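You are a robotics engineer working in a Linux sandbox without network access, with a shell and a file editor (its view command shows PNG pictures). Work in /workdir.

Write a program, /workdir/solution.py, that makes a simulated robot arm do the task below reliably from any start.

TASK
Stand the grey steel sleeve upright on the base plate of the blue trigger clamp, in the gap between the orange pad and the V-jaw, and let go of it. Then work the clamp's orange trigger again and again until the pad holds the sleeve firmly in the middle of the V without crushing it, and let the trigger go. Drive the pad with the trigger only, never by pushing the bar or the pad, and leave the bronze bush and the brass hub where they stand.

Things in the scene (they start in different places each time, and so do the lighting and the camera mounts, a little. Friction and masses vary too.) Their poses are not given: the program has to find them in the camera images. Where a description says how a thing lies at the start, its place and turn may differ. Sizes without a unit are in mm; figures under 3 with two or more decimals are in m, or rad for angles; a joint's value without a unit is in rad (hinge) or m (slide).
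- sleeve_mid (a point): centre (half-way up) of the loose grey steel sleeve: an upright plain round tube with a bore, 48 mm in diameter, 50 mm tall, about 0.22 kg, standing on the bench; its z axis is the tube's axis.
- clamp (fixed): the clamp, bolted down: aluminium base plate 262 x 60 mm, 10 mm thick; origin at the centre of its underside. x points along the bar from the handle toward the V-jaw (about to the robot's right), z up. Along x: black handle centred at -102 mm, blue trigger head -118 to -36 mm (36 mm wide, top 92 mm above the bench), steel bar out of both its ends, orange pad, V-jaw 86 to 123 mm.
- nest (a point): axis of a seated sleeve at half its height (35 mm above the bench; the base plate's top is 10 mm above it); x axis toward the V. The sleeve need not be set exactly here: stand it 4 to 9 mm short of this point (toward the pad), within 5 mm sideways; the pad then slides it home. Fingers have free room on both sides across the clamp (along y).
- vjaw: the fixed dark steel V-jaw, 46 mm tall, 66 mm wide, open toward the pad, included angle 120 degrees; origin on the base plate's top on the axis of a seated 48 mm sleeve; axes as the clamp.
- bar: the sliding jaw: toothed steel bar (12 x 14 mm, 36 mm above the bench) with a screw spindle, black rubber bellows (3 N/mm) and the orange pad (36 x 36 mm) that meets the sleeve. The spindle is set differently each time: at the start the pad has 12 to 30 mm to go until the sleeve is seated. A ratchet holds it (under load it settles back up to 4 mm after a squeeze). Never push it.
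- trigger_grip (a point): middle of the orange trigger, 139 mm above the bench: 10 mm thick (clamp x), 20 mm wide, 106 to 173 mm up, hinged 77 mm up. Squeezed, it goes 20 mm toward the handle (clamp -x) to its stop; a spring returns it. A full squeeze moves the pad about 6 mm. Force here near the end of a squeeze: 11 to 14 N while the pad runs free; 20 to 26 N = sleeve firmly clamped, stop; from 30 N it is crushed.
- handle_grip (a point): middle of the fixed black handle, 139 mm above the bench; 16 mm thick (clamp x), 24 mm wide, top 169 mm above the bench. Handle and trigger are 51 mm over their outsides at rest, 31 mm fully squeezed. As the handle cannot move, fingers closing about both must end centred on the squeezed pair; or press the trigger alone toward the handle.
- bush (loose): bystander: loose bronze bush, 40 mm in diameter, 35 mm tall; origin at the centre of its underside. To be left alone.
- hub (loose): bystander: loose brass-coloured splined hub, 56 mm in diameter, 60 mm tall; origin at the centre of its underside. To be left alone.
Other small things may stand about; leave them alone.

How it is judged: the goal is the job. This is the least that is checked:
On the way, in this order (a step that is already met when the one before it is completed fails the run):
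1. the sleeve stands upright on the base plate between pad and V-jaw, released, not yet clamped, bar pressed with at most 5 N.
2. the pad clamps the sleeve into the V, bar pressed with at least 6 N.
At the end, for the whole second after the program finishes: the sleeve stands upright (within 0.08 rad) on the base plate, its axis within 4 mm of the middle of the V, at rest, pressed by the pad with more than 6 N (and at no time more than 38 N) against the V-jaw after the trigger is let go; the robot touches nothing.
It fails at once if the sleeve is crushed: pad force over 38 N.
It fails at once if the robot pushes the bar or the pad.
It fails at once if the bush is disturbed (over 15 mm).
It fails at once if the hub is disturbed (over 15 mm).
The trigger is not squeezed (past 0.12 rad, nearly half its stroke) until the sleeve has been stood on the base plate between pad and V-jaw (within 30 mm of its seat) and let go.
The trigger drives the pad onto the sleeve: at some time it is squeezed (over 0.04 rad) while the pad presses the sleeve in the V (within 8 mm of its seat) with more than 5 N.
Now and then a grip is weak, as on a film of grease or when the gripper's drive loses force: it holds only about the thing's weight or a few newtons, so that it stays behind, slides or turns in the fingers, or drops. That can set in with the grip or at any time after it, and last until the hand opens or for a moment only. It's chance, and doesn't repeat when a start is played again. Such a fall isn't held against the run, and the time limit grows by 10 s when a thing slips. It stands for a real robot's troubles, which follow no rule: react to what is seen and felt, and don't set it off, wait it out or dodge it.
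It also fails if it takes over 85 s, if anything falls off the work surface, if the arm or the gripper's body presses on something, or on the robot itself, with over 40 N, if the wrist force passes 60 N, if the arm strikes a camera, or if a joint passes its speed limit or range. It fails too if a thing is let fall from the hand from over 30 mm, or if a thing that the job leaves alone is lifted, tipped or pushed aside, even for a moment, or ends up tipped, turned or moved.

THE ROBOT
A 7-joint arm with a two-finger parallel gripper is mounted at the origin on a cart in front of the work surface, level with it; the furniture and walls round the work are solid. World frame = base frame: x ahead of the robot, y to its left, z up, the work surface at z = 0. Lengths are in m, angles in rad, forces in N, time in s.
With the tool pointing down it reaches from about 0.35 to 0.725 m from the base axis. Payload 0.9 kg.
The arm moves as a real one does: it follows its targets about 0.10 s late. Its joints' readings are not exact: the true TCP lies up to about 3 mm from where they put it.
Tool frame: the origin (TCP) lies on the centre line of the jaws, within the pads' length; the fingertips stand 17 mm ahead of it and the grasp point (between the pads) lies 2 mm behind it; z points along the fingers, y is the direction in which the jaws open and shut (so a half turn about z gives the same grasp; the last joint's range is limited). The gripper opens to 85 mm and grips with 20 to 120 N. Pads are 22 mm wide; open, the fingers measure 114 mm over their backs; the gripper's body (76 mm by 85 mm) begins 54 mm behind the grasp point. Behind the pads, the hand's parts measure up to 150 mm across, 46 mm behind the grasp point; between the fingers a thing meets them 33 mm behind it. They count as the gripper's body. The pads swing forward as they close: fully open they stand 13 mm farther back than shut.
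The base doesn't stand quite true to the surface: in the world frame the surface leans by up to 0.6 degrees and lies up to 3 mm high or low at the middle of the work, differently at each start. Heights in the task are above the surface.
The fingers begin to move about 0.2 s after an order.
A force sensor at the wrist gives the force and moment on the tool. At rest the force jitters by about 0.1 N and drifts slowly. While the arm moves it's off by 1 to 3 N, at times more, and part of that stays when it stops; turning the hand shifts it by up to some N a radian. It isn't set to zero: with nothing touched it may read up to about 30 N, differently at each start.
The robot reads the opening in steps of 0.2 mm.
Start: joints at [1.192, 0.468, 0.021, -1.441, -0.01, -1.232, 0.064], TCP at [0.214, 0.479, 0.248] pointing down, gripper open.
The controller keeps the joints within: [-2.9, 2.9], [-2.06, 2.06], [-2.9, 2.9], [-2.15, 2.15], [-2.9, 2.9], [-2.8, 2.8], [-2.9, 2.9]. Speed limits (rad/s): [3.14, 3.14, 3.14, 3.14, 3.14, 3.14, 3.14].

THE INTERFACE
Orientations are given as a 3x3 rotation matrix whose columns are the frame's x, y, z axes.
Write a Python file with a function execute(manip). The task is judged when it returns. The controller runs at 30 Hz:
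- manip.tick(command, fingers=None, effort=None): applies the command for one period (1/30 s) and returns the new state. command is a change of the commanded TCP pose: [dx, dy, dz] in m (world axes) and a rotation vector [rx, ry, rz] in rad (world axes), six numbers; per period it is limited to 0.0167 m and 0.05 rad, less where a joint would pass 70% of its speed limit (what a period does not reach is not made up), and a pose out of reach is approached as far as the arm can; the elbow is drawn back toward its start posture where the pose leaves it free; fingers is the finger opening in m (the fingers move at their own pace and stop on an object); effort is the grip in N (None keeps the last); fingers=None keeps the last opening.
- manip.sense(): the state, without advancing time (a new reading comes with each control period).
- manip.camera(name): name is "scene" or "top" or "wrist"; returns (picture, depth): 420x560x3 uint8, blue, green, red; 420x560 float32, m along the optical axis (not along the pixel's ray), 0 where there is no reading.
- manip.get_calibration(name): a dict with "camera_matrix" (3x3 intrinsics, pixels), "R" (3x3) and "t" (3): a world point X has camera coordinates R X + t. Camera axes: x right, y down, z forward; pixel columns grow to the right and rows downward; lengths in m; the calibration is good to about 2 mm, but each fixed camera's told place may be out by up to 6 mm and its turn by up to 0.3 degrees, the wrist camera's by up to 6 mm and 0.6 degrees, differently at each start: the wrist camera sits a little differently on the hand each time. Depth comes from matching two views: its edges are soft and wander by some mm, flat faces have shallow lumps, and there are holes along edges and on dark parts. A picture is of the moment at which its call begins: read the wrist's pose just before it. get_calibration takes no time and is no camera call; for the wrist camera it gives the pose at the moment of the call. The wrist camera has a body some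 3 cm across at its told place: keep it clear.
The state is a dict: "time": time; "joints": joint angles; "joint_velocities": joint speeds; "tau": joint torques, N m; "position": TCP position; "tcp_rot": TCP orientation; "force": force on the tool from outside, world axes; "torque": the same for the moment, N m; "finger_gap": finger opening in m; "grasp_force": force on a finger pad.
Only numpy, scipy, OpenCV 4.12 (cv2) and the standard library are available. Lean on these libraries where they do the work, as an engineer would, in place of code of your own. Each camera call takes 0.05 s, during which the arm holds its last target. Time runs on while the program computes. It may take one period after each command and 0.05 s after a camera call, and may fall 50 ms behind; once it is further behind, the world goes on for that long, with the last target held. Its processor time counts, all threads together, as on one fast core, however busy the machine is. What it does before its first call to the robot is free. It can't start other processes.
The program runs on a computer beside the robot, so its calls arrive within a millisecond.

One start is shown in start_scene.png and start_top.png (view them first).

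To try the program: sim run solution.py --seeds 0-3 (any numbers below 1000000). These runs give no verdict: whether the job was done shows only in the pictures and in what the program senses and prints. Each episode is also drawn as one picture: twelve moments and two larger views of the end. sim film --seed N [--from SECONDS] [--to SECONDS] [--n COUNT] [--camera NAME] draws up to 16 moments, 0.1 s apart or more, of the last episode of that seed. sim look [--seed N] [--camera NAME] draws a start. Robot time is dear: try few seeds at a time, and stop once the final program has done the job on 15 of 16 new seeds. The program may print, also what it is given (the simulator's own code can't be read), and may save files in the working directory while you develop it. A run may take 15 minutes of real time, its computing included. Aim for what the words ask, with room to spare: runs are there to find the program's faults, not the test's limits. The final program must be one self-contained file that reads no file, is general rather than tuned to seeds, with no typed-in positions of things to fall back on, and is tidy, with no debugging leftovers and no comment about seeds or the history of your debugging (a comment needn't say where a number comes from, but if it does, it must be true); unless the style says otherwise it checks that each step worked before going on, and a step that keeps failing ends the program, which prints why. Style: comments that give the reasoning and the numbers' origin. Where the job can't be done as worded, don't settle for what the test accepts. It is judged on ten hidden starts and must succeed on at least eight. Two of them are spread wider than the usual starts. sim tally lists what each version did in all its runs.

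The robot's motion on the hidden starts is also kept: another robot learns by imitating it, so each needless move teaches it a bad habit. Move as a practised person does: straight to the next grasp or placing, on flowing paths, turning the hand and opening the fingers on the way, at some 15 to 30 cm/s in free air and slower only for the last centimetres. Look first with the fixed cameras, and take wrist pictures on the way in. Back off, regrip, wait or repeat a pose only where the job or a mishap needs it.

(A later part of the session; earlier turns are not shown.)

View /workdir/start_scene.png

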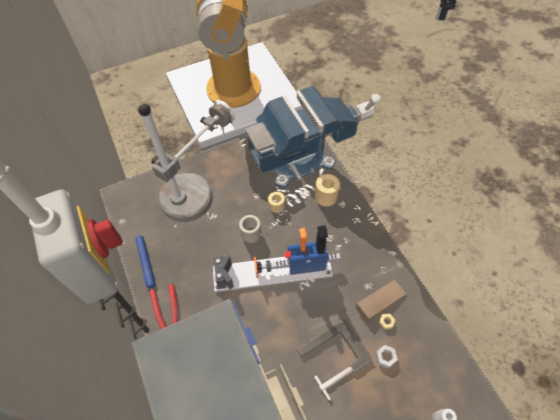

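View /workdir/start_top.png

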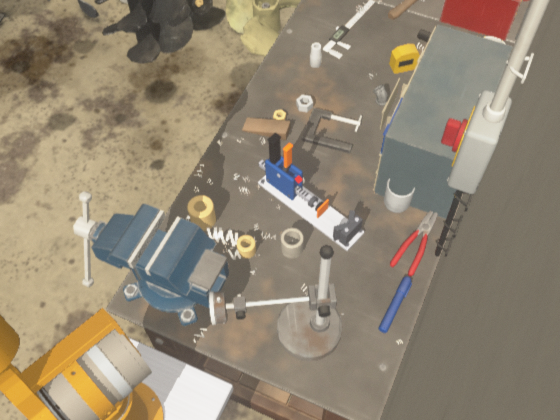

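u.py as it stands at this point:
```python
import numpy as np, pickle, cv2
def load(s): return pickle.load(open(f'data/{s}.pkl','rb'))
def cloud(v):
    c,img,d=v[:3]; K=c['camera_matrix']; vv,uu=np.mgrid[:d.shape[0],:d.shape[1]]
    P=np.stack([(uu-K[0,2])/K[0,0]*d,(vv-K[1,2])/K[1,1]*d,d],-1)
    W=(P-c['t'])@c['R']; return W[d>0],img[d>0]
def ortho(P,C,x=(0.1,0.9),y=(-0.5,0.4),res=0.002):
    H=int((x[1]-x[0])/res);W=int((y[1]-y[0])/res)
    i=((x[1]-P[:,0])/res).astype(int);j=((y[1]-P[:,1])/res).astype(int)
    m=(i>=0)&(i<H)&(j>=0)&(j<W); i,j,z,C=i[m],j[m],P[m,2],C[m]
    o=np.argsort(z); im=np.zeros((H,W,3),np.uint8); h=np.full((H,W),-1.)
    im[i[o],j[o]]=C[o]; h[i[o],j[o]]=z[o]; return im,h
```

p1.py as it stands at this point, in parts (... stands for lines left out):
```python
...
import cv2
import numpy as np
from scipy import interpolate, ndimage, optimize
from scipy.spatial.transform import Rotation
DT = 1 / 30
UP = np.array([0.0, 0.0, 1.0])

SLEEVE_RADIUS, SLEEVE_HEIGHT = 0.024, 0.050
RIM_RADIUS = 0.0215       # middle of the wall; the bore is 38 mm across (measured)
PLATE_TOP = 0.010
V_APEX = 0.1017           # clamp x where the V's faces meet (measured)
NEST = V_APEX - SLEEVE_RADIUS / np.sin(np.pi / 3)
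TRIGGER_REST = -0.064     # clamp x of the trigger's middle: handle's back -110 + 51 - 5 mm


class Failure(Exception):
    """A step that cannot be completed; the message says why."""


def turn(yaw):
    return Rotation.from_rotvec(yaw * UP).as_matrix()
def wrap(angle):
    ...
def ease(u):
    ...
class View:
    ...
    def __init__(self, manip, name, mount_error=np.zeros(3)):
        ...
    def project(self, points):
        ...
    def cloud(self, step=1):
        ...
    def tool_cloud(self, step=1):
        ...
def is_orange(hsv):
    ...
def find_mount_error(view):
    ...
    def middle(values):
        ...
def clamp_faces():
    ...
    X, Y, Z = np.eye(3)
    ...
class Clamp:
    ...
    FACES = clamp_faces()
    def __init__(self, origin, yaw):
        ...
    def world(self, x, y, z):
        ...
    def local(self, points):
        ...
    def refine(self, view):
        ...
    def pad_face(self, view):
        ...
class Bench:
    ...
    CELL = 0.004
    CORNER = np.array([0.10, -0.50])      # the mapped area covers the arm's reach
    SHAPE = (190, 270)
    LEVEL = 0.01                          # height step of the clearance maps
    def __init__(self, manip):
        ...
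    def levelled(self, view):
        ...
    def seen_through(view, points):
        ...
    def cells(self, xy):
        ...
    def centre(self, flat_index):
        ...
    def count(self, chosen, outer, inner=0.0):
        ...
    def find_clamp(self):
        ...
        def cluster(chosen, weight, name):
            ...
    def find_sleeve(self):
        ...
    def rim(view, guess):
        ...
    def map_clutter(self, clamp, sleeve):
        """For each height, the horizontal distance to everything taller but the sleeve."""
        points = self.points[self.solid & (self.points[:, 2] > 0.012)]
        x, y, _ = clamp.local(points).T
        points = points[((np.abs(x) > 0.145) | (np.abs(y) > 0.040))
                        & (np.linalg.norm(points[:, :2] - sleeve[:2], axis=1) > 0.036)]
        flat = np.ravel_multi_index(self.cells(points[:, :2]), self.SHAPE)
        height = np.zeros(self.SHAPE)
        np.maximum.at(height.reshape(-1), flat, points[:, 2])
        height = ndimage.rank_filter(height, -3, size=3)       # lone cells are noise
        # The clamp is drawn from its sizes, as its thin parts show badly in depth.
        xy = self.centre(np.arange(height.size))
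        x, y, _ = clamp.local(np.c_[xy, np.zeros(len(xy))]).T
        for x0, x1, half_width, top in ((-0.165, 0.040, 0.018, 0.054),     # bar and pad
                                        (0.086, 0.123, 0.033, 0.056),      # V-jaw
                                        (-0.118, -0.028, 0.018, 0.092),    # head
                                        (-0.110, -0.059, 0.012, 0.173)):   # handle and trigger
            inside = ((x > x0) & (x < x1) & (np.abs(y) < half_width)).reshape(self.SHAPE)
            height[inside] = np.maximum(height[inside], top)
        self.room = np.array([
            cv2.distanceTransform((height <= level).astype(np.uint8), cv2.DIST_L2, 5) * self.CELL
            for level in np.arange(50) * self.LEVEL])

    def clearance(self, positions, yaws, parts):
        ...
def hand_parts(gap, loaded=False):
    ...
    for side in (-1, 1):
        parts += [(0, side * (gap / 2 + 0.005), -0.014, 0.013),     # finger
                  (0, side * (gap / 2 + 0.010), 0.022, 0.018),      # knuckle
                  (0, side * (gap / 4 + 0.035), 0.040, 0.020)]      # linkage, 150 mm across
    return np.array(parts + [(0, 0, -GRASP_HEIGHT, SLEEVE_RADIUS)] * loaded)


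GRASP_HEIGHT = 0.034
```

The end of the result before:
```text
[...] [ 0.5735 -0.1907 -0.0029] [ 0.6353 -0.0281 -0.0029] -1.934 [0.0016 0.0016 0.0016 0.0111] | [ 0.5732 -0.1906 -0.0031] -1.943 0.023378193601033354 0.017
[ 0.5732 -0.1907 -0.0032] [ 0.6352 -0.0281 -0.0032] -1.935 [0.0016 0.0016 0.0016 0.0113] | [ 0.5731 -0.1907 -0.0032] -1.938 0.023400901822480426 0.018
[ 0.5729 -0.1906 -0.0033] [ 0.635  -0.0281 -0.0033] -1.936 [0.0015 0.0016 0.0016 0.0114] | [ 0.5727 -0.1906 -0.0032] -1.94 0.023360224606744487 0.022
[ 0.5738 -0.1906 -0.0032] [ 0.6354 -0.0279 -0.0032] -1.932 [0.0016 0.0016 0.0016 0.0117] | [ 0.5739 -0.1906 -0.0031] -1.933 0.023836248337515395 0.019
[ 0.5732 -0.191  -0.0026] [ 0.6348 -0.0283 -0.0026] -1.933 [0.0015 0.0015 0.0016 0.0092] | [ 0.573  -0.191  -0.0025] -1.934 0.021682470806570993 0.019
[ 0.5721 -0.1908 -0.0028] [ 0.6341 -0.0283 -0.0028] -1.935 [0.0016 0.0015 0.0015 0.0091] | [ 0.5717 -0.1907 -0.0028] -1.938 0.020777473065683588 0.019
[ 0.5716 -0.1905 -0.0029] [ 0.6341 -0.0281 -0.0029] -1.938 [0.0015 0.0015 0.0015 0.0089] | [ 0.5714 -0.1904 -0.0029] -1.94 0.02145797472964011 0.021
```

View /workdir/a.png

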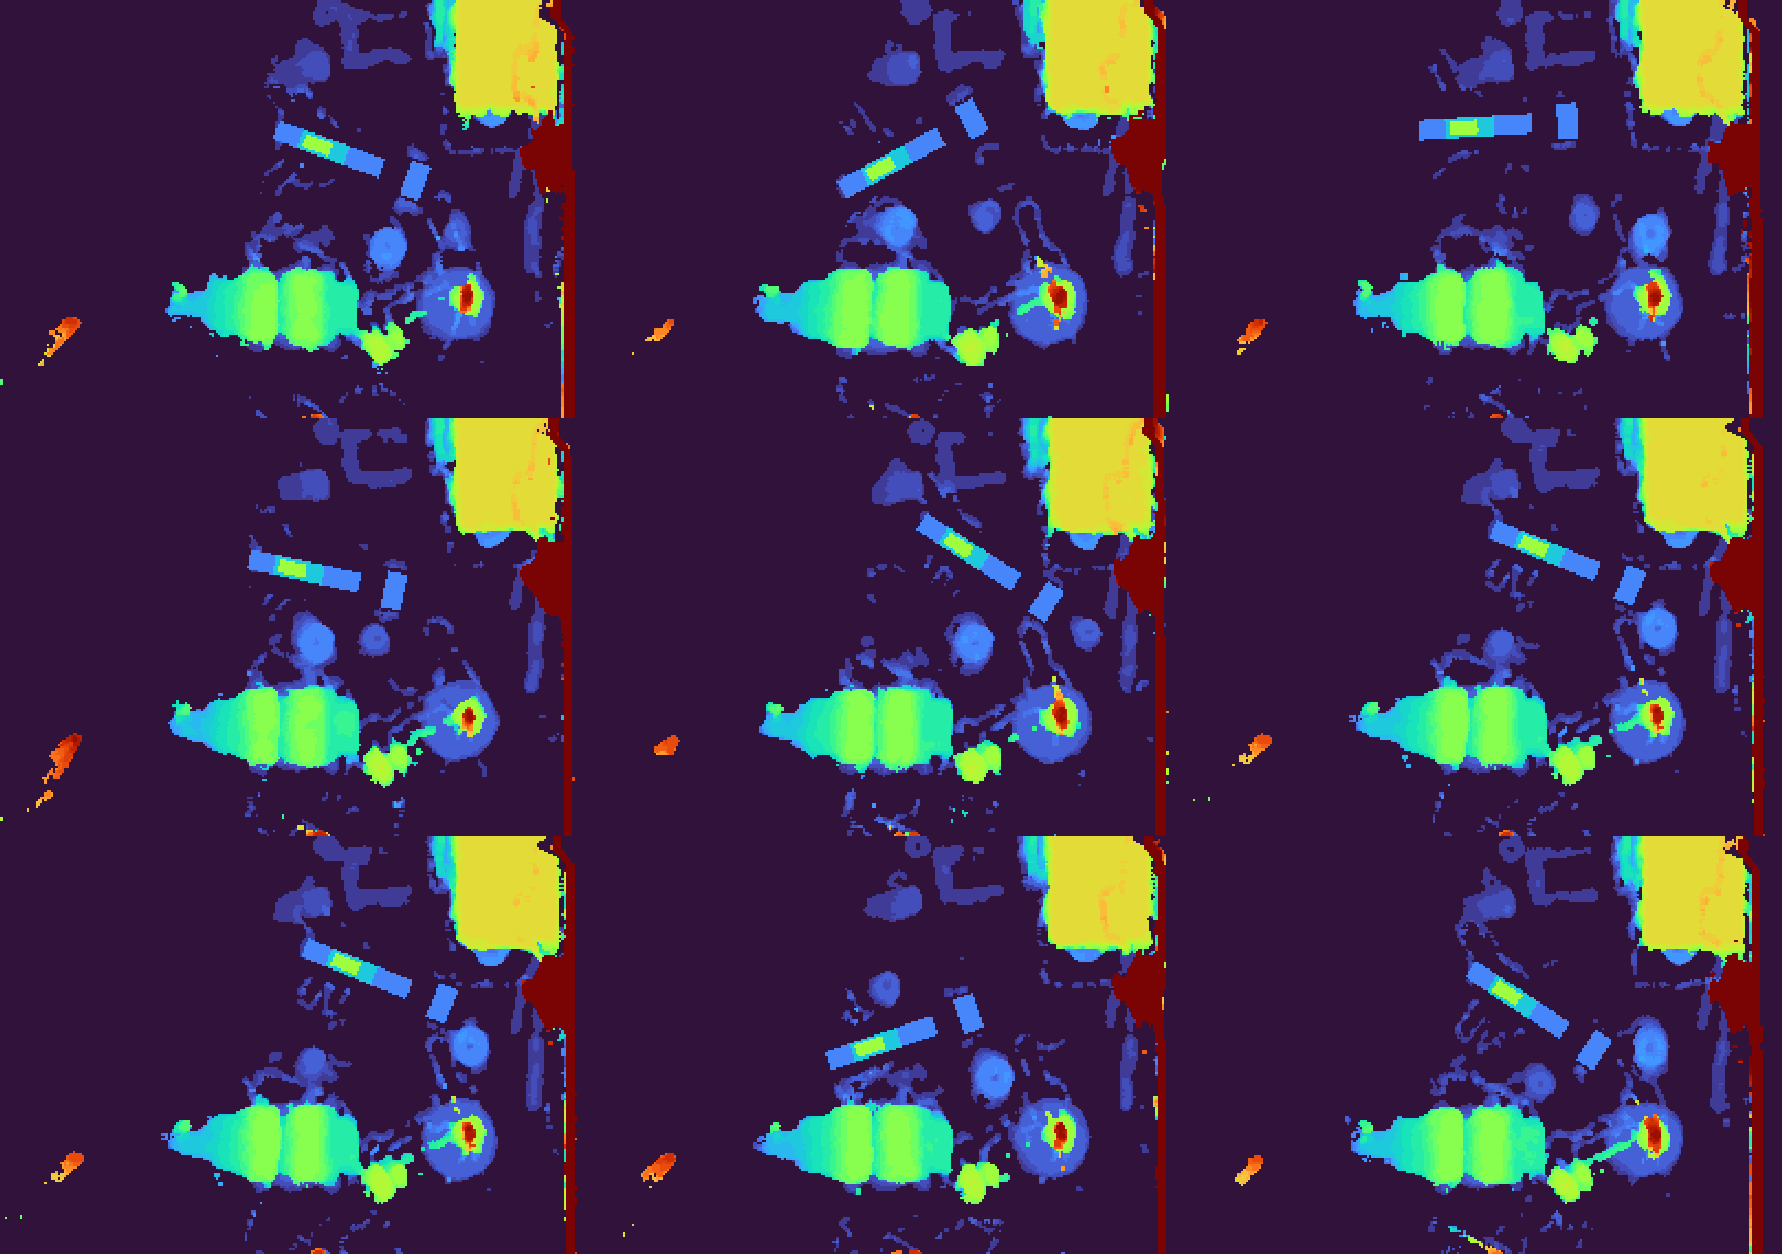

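```bash
cd /workdir; python3 - <<'E'
s=open('p1.py').read()
s=s.replace('''

GRASP_HEIGHT = 0.034
''','')
s=s.replace('''+ 51 - 5 mm
''','''+ 51 - 5 mm
GRASP_HEIGHT = 0.034      # TCP above the sleeve's foot: its weight hangs below the pads
''')
s=s.replace('''        points = self.points[self.solid & (self.points[:, 2] > 0.012)]
''','''        points = self.points[self.solid & (self.points[:, 2] > 0.012)]
        points = points[np.linalg.norm(points - self.views[0].tcp - 0.1 * UP, axis=1) > 0.18]  # hand
''')
open('p1.py','w').write(s)
E
cat > p2.py <<'E'


# ---------------------------------------------------------------- the sleeve, from the wrist

def sight_sleeve(view, guess):
    """Foot of the upright sleeve within 15 mm of a guess, or None if it isn't there."""
    points = view.cloud()[0] - guess
    points = points[(np.hypot(points[:, 0], points[:, 1]) < 0.042)
                    & (np.abs(points[:, 2] - SLEEVE_HEIGHT) < 0.010)]
    if len(points) < 100:
        return None
    # Vote for the ring, so that the V-jaw or a neighbour cannot draw the fit away.
    centres = np.mgrid[-7:8, -7:8].reshape(2, -1).T * 0.002
    sample = points[::len(points) // 300 + 1, :2]
    votes = np.abs(np.linalg.norm(sample - centres[:, None], axis=2) - RIM_RADIUS) < 0.003
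    centre = centres[votes.sum(axis=1).argmax()]
    on_ring = np.abs(np.linalg.norm(points[:, :2] - centre, axis=1) - RIM_RADIUS) < 0.004
    top = np.percentile(points[on_ring, 2], 70)
    rim = points[on_ring & (np.abs(points[:, 2] - top) < 0.003), :2]
    centre = optimize.least_squares(lambda c: np.linalg.norm(rim - c, axis=1) - RIM_RADIUS, centre).x
    sectors = np.unique(np.floor(np.arctan2(*(rim - centre).T) * 6 / np.pi))
    in_bore = np.linalg.norm(points[:, :2] - centre, axis=1) < 0.012
    if len(sectors) < 9 or in_bore.sum() > 0.1 * len(rim):
        return None
    return guess + np.r_[centre, top - SLEEVE_HEIGHT]


def sight_held(view):
    """The held sleeve as (its foot in the tool frame, its lean), or None if the hand is empty.

    The pads fix it in tool y and can only let it turn about y, so its wall's line tells all.
    """
    x, y, z = view.tool_cloud(2).T
    between = (np.abs(y) < 0.016) & (np.abs(x) < 0.045) & (z > -0.036) & (z < 0.060)
    x, y, z = x[between], y[between], z[between]
    wall = x > 0.010
    if wall.sum() < 100:
        return None
    top = np.percentile(z[wall], 15)
    wall &= (z > top + 0.006) & (z < top + 0.036)
    if wall.sum() < 30:
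        return None
    axis_x = x[wall] - np.sqrt(SLEEVE_RADIUS ** 2 - y[wall] ** 2)
    offset, slope = optimize.least_squares(lambda c: c[0] + c[1] * z[wall] - axis_x,
                                           [0, 0], loss="cauchy", f_scale=0.001).x
    foot = top + SLEEVE_HEIGHT
    return np.array([offset + slope * foot, 0, foot]), np.arctan(slope)


# ---------------------------------------------------------------- motion

def tool_rotation(yaw):
    """Fingers straight down, tool x (the camera's side) at the given yaw."""
    return turn(yaw) @ np.diag([1.0, -1.0, -1.0])


def yaw_in_range(position, yaw):
    """With the tool down the last joint is azimuth - yaw; keep 0.2 rad off its limit."""
    return abs(np.arctan2(position[1], position[0]) - yaw) < 2.7


def shortfall(clearance):
    """Cost, in m of extra path, of having less than 20 mm of room."""
    return 1500 * np.clip(0.020 - clearance, 0, 0.05) ** 2


def plan_route(bench, start, goal, yaws, parts, rise, descent):
    """The shortest smooth arch with room for the hand, as rows of x, y, z, yaw.

    It leaves straight up for `rise` and arrives straight down for `descent`; the hand
    turns in between. Arches of several heights and sideways bows are compared.
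    """
    a, b = start + rise * UP, goal + descent * UP
    side = np.cross(UP, b - a)
    side /= np.linalg.norm(side) + 1e-9
    lifts = np.array([0.0, 0.02, 0.045, 0.08, 0.13, 0.19, 0.26])
    lift_a, lift_b, bow = (grid.reshape(-1, 1) for grid in np.meshgrid(
        lifts + (0.02 if rise else 0), lifts + 0.025, [0, -0.04, 0.04, -0.08, 0.08]))
    over_a, over_b = a + lift_a * UP, b + lift_b * UP
    controls = np.stack(np.broadcast_arrays(
        a, over_a, 0.7 * over_a + 0.3 * over_b + bow * side,
        0.3 * over_a + 0.7 * over_b + bow * side, over_b, b))
    u = np.linspace(0, 1, 60)
    arches = interpolate.BSpline(np.r_[0, 0, 0, np.linspace(0, 1, 4), 1, 1, 1], controls, 3)(u)
    steps = np.linalg.norm(np.diff(arches, axis=0, prepend=arches[:1]), axis=2)
    length = steps.sum(axis=0)
    yaw = yaws[0] + (yaws[1] - yaws[0]) * ease(np.cumsum(steps, axis=0) / length / 0.9)
    tight = shortfall(bench.clearance(arches, yaw, parts))
    best = np.argmin(length + 30 * np.sum(tight * steps, axis=0))
    arch = np.c_[arches[:, best], yaw[:, best]]
    return np.vstack([np.r_[start, yaws[0]], arch, np.r_[goal, yaws[1]]])


class Arm:
    """Keeps the commanded pose and plays routes at a person's pace."""

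    SPEED, TURN_RATE, ACCELERATION = 0.28, 1.25, 0.8

    def __init__(self, manip):
        self.manip = manip
        self.state = manip.sense()
        self.position, self.rotation = self.state["position"].copy(), self.state["tcp_rot"].copy()
        self.yaw = np.arctan2(self.rotation[1, 0], self.rotation[0, 0])
        self.opening = self.effort = None
        self.goal = self.position
        self.mount_error = find_mount_error(View(manip, "wrist"))

    def look(self):
        return View(self.manip, "wrist", self.mount_error)

    def tick(self, pose=None):
        """One period toward a pose (x, y, z, yaw), or holding still.

        Steps stay under the controller's limits, since it doesn't make up what it cuts off.
        """
        move, spin = np.zeros(3), np.zeros(3)
        if pose is not None:
            self.yaw = pose[3]
            move = pose[:3] - self.position
            spin = Rotation.from_matrix(tool_rotation(pose[3]) @ self.rotation.T).as_rotvec()
            move *= min(1, 0.015 / (np.linalg.norm(move) + 1e-12))
            spin *= min(1, 0.048 / (np.linalg.norm(spin) + 1e-12))
        self.position = self.position + move
        self.rotation = Rotation.from_rotvec(spin).as_matrix() @ self.rotation
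        self.state = self.manip.tick(np.r_[move, spin], self.opening, self.effort)
        return self.state

    def wait(self, done, seconds):
        """Hold still until done(state); False if the time runs out first."""
        return any(done(self.tick()) for _ in range(round(seconds / DT)))

    def follow(self, route, creep=0.0):
        """Play a route, yielding the distance still to go after each period.

        The caller may move self.goal as better sightings come in: the path bends to it.
        The last `creep` of the way is taken at 15 mm/s, to meet something gently.
        """
        along = np.r_[0, np.cumsum(np.linalg.norm(np.diff(route[:, :3], axis=0), axis=1) + 1e-9)]
        s, ds = np.linspace(0, along[-1], int(along[-1] / 0.001) + 3, retstep=True)
        path = interpolate.make_interp_spline(along, route, k=1)(s)
        slope = np.gradient(ndimage.gaussian_filter1d(path, 4, axis=0, mode="nearest"), ds, axis=0)
        bend = np.linalg.norm(np.gradient(slope[:, :3], ds, axis=0), axis=1)
        bend[:10] = bend[-10:] = 0
        left = s[-1] - s
        speed = np.minimum.reduce([np.full_like(s, self.SPEED),
                                   self.TURN_RATE / (np.abs(slope[:, 3]) + 1e-9),
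                                   np.sqrt(1.2 / (bend + 1e-9)),           # 1.2 m/s2 sideways
                                   np.sqrt(0.015 ** 2 + 0.5 * np.maximum(left - creep, 0))])
        speed[0] = 0.01
        gain = 2 * self.ACCELERATION * s
        squared = np.minimum.accumulate(speed ** 2 - gain) + gain
        squared = np.minimum.accumulate((squared + gain)[::-1])[::-1] - gain
        speed = np.sqrt(squared)
        times = np.r_[0, np.cumsum(2 * ds / (speed[1:] + speed[:-1]))]

        self.goal = route[-1, :3].copy()
        wanted, shift = np.zeros(3), np.zeros(3)
        t, clock = 0.0, self.manip.sense()["time"]
        while t < times[-1] or np.linalg.norm(self.position - self.goal) > 0.0003:
            # Half of the time a picture took is made up, which evens out the hitch.
            t += DT + min(self.manip.sense()["time"] - clock, 0.06) / 2
            wanted += 0.3 * (self.goal - route[-1, :3] - wanted)
            shift += 0.3 * (wanted - shift)
            pose = np.array([np.interp(t, times, column) for column in path.T])
            pose[:3] += shift
            clock = self.tick(pose)["time"]
            yield np.interp(t, times, left)


# ---------------------------------------------------------------- the job

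class Job:
    APPROACH_GAP = 0.070      # 11 mm beside the sleeve for each finger
    GRIP = 50.0
    SET_SHORT = 0.006         # within the 4 to 9 mm asked; 6 mm or more stay to the pad

    def __init__(self, manip):
        self.manip = manip
        self.arm = Arm(manip)
        self.bench = Bench(manip)
        self.clamp = self.bench.find_clamp()
        self.sleeve = self.bench.find_sleeve()
        if self.sleeve is None:
            raise Failure("the fixed cameras do not show the sleeve")
        self.bench.map_clutter(self.clamp, self.sleeve)

    def spot(self):
        return self.clamp.world(NEST - self.SET_SHORT, 0, PLATE_TOP)

    def hand_yaw(self, position, to_clamp):
        """The clamp's yaw plus `to_clamp`, or half a turn on if the last joint can't get there."""
        yaw = wrap(self.clamp.yaw + to_clamp)
        return yaw if yaw_in_range(position, yaw) else wrap(yaw + np.pi)

    def route(self, goal, yaw, parts, rise, descent):
        return plan_route(self.bench, self.arm.position, goal, (self.arm.yaw, yaw), parts, rise, descent)

    def pick(self):
        arm = self.arm
        parts = hand_parts(self.APPROACH_GAP)
        goal = self.sleeve + GRASP_HEIGHT * UP
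        place_yaw = self.hand_yaw(self.spot(), np.pi)
        yaws = np.array([y for y in place_yaw + np.arange(-36, 37) * np.pi / 18 if yaw_in_range(goal, y)])
        column = goal + np.arange(0, 0.15, 0.01)[:, None, None] * UP
        room = self.bench.clearance(column, yaws[None], parts).min(axis=0)
        yaw = yaws[np.argmin(shortfall(room) + 0.03 * (np.abs(yaws - arm.yaw) + 1.2 * np.abs(yaws - place_yaw)))]
        print('room', room[yaws == yaw], yaw, place_yaw)
        arm.opening, arm.effort = self.APPROACH_GAP, self.GRIP
        looks = [0.20, 0.10]
        for left in arm.follow(self.route(goal, yaw, parts, 0, 0.05)):
            if looks and left < looks[0]:
                looks.pop(0)
                view = arm.look()
                self.clamp.refine(view)
                seen = sight_sleeve(view, self.sleeve)
                print('sleeve', self.sleeve, seen)
                if seen is not None:
                    self.sleeve = seen
                    arm.goal = seen + GRASP_HEIGHT * UP
            if left < 0.004:
                arm.opening = 0.0
        arm.wait(lambda s: s["grasp_force"] > 15, 1.5)

    def place(self):
        arm = self.arm
        foot = np.array([0, 0, GRASP_HEIGHT])
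        yaw = self.hand_yaw(self.spot(), np.pi)
        aim = lambda: self.spot() - tool_rotation(yaw) @ foot - 0.004 * UP
        looks = [9, 0.13, 0.075]
        forces = []
        for left in arm.follow(self.route(aim(), yaw, hand_parts(0.048, True), 0.02, 0.052), creep=0.008):
            if looks and left < looks[0]:
                looks.pop(0)
                view = arm.look()
                self.clamp.refine(view)
                held = sight_held(view)
                print('held', held, self.spot(), self.clamp.pad_face(view))
                foot = held[0]
                arm.goal = aim()
            forces.append(arm.state["force"][2])
            if left < 0.012 and forces[-1] - np.median(forces[-8:-2]) > 4:
                print('contact', left, arm.state['position'] - aim())
                break
        arm.tick(np.r_[arm.position[:2], arm.state['position'][2], arm.yaw])
        arm.opening = self.APPROACH_GAP
        arm.wait(lambda s: s["finger_gap"] > 0.054, 1.5)

    def reach(self):
        arm = self.arm
        aim = lambda: self.clamp.world(-0.0965, 0, 0.154)
        looks = [0.16, 0.06]
        for left in arm.follow(self.route(aim(), self.hand_yaw(aim(), np.pi / 2), hand_parts(0.08), 0.04, 0.03)):
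            if left < 0.2:
                arm.opening = 0.085
            if looks and left < looks[0]:
                looks.pop(0)
                view = arm.look()
                self.clamp.refine(view)
                seen = sight_sleeve(view, self.spot())
                print('stood', seen is not None and self.clamp.local(seen) - [NEST, 0, 0], self.clamp.pad_face(view), aim())
                arm.goal = aim()

    def pump(self):
        arm = self.arm
        arm.wait(lambda s: False, 0.5)
        zero = arm.state['force']
        axis = turn(self.clamp.yaw)[:, 0]
        for k in range(9):
            g = 0.078
            while g > 0.032:
                g -= 0.03 * DT
                arm.opening = g
                F = (arm.tick()['force'] - zero) @ axis
                if F > 22: break
            arm.wait(lambda s: False, 0.5)
            arm.opening = 0.085
            arm.wait(lambda s: False, 0.8)
            view = arm.look()
            seen = sight_sleeve(view, self.clamp.world(NEST, 0, PLATE_TOP))
            print(k, g, F, self.clamp.pad_face(view), seen is not None and self.clamp.local(seen) - [NEST, 0, 0])
            if F > 22 and g > 0.033: break


def execute(manip):
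    job = Job(manip)
    job.pick()
    job.place()
    job.reach()
    job.pump()
E
cat > wrapdev.py <<'E'

_execute = execute
def execute(manip):
    import pickle, traceback
    np.set_printoptions(precision=4, suppress=True)
    class L:
        log=[]; pics=[]
        def sense(s): return manip.sense()
        def get_calibration(s,n): return manip.get_calibration(n)
        def camera(s,n):
            st,c=manip.sense(),manip.get_calibration(n); r=manip.camera(n); s.pics.append((n,st,(c,)+tuple(r))); return r
        def tick(s,c,f=None,e=None):
            st=manip.tick(c,f,e); s.log.append((np.array(c),f,e,st)); return st
    l=L(); tag='%06d'%(abs(manip.get_calibration('top')['t'][0])*1e7%1e6)
    try: _execute(l)
    except Exception: print(traceback.format_exc())
    print('tag',tag)
    pickle.dump(dict(log=l.log,pics=l.pics),open(f'data/r{tag}.pkl','wb'))
E
cat p1.py p2.py wrapdev.py > dev.py; sim run dev.py --seeds 0
```

```text
seed 0: ran (27.92 s, 0.55 s of it while the program computed)
  peaks (forces smoothed over 0.04 s; joint_speed as a share of its limit): {'wrist_N': 36.62, 'joint_speed': 0.47}
  printed:
    room [0.003] 0.013167030652506906 1.2348975070485375
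    sleeve [0.4895 0.0412 0.    ] [0.4879 0.043  0.0002]
    sleeve [0.4879 0.043  0.0002] [0.4893 0.0408 0.0013]
    held (array([-0.0018,  0.    ,  0.0346]), np.float64(-0.008131186197651734)) [ 0.5425 -0.1378  0.0101] None
    held (array([-0.0015,  0.    ,  0.0381]), np.float64(0.00019755033387488244)) [ 0.5418 -0.1369  0.0106] 0.034611006424460564
    held (array([-0.0016,  0.    ,  0.0381]), np.float64(0.0005629891457936559)) [ 0.5413 -0.1364  0.0109] 0.035537783859205224
    contact 0.001529173129142886 [0.0004 0.0002 0.004 ]
    stood [-0.0095 -0.0002  0.0088] 0.03496884394229275 [0.5963 0.0188 0.1553]
    stood [-0.0096 -0.0003  0.0083] 0.0342936832815115 [0.5974 0.0186 0.1548]
    0 0.03199999999999996 7.377515025498363 0.0406982730989827 [-0.0095 -0.0001  0.0076]
    1 0.03199999999999996 6.979957344267409 0.04640773206146048 [-0.0031 -0.0009  0.0077]
    2 0.03199999999999996 9.652425478466867 0.04844048031910658 [-0.0009  0.0014  0.0077]
    3 0.03199999999999996 14.378476551243052 0.04850381487079566 [-0.0018  0.0011  0.0076]
    4 0.03199999999999996 5.458362384019223 0.048517762596290356 [-0.0018  0.0011  0.0077]
    5 0.04699999999999997 22.157810200559517 0.0486025216488205 [-0.0018  0.001   0.0076]
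    tag 109965
seed 0 drawn, picture: /workdir/pics/film_11_0.png
1 run
```

```bash
cd /workdir; cat > plot.py <<'E'
from u import *
import sys
def plot(series,t,W=1800,H=260):
    out=[]
    for name,ys in series:
        ys=np.atleast_2d(np.array(ys,float)); a=np.full((H,W,3),255,np.uint8); lo,hi=np.nanmin(ys),np.nanmax(ys)+1e-9
        X=lambda t_:(60+(t_-t[0])/(t[-1]-t[0])*(W-70)); Y=lambda y:H-15-(y-lo)/(hi-lo)*(H-30)
        for s in range(int(t[0])+1,int(t[-1])+1): cv2.line(a,(int(X(s)),0),(int(X(s)),H),(225,)*3); cv2.putText(a,str(s),(int(X(s)),H-2),0,.4,(0,0,0))
        for y in np.linspace(lo,hi,7): cv2.line(a,(60,int(Y(y))),(W,int(Y(y))),(225,)*3); cv2.putText(a,'%.1f'%y,(2,int(Y(y))+4),0,.45,(0,0,0))
        for y,c in zip(ys,[(0,0,220),(0,150,0),(220,0,0),(0,0,0)]): cv2.polylines(a,[np.c_[X(t),Y(y)].astype(np.int32)],False,c,1,cv2.LINE_AA)
        cv2.putText(a,name,(70,14),0,.5,(0,0,0)); out.append(a)
    cv2.imwrite('a.png',np.vstack(out))
def arrays(tag):
    L=load('r'+tag)['log']; g=lambda k:np.array([l[3][k] for l in L])
    return L,g
if __name__=='__main__':
    L,g=arrays(sys.argv[1]); t=g('time'); m=(t>float(sys.argv[2]))&(t<float(sys.argv[3])) if len(sys.argv)>2 else t>-1
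    F=np.einsum('nij,ni->nj',g('tcp_rot'),g('force')-g('force')[m][0]); p=g('position'); v=np.r_[0,np.linalg.norm(np.diff(p,axis=0),axis=1)/np.diff(t)]
    plot([('F tool',F[m].T),('grasp',g('grasp_force')[m]),('gap',[g('finger_gap')[m]*1e3,np.array([(l[1] if l[1] is not None else .085)*1e3 for l in L])[m]]),('pos',(p[m]-p[m][-1]).T*1e3),('speed cm/s',v[m]*100)],t[m])
E
python3 plot.py 109965 0 9.5; cp a.png b.png; python3 plot.py 109965 9.3 30
```

View /workdir/b.png

View /workdir/a.png

View /workdir/pics/film_11_0.png

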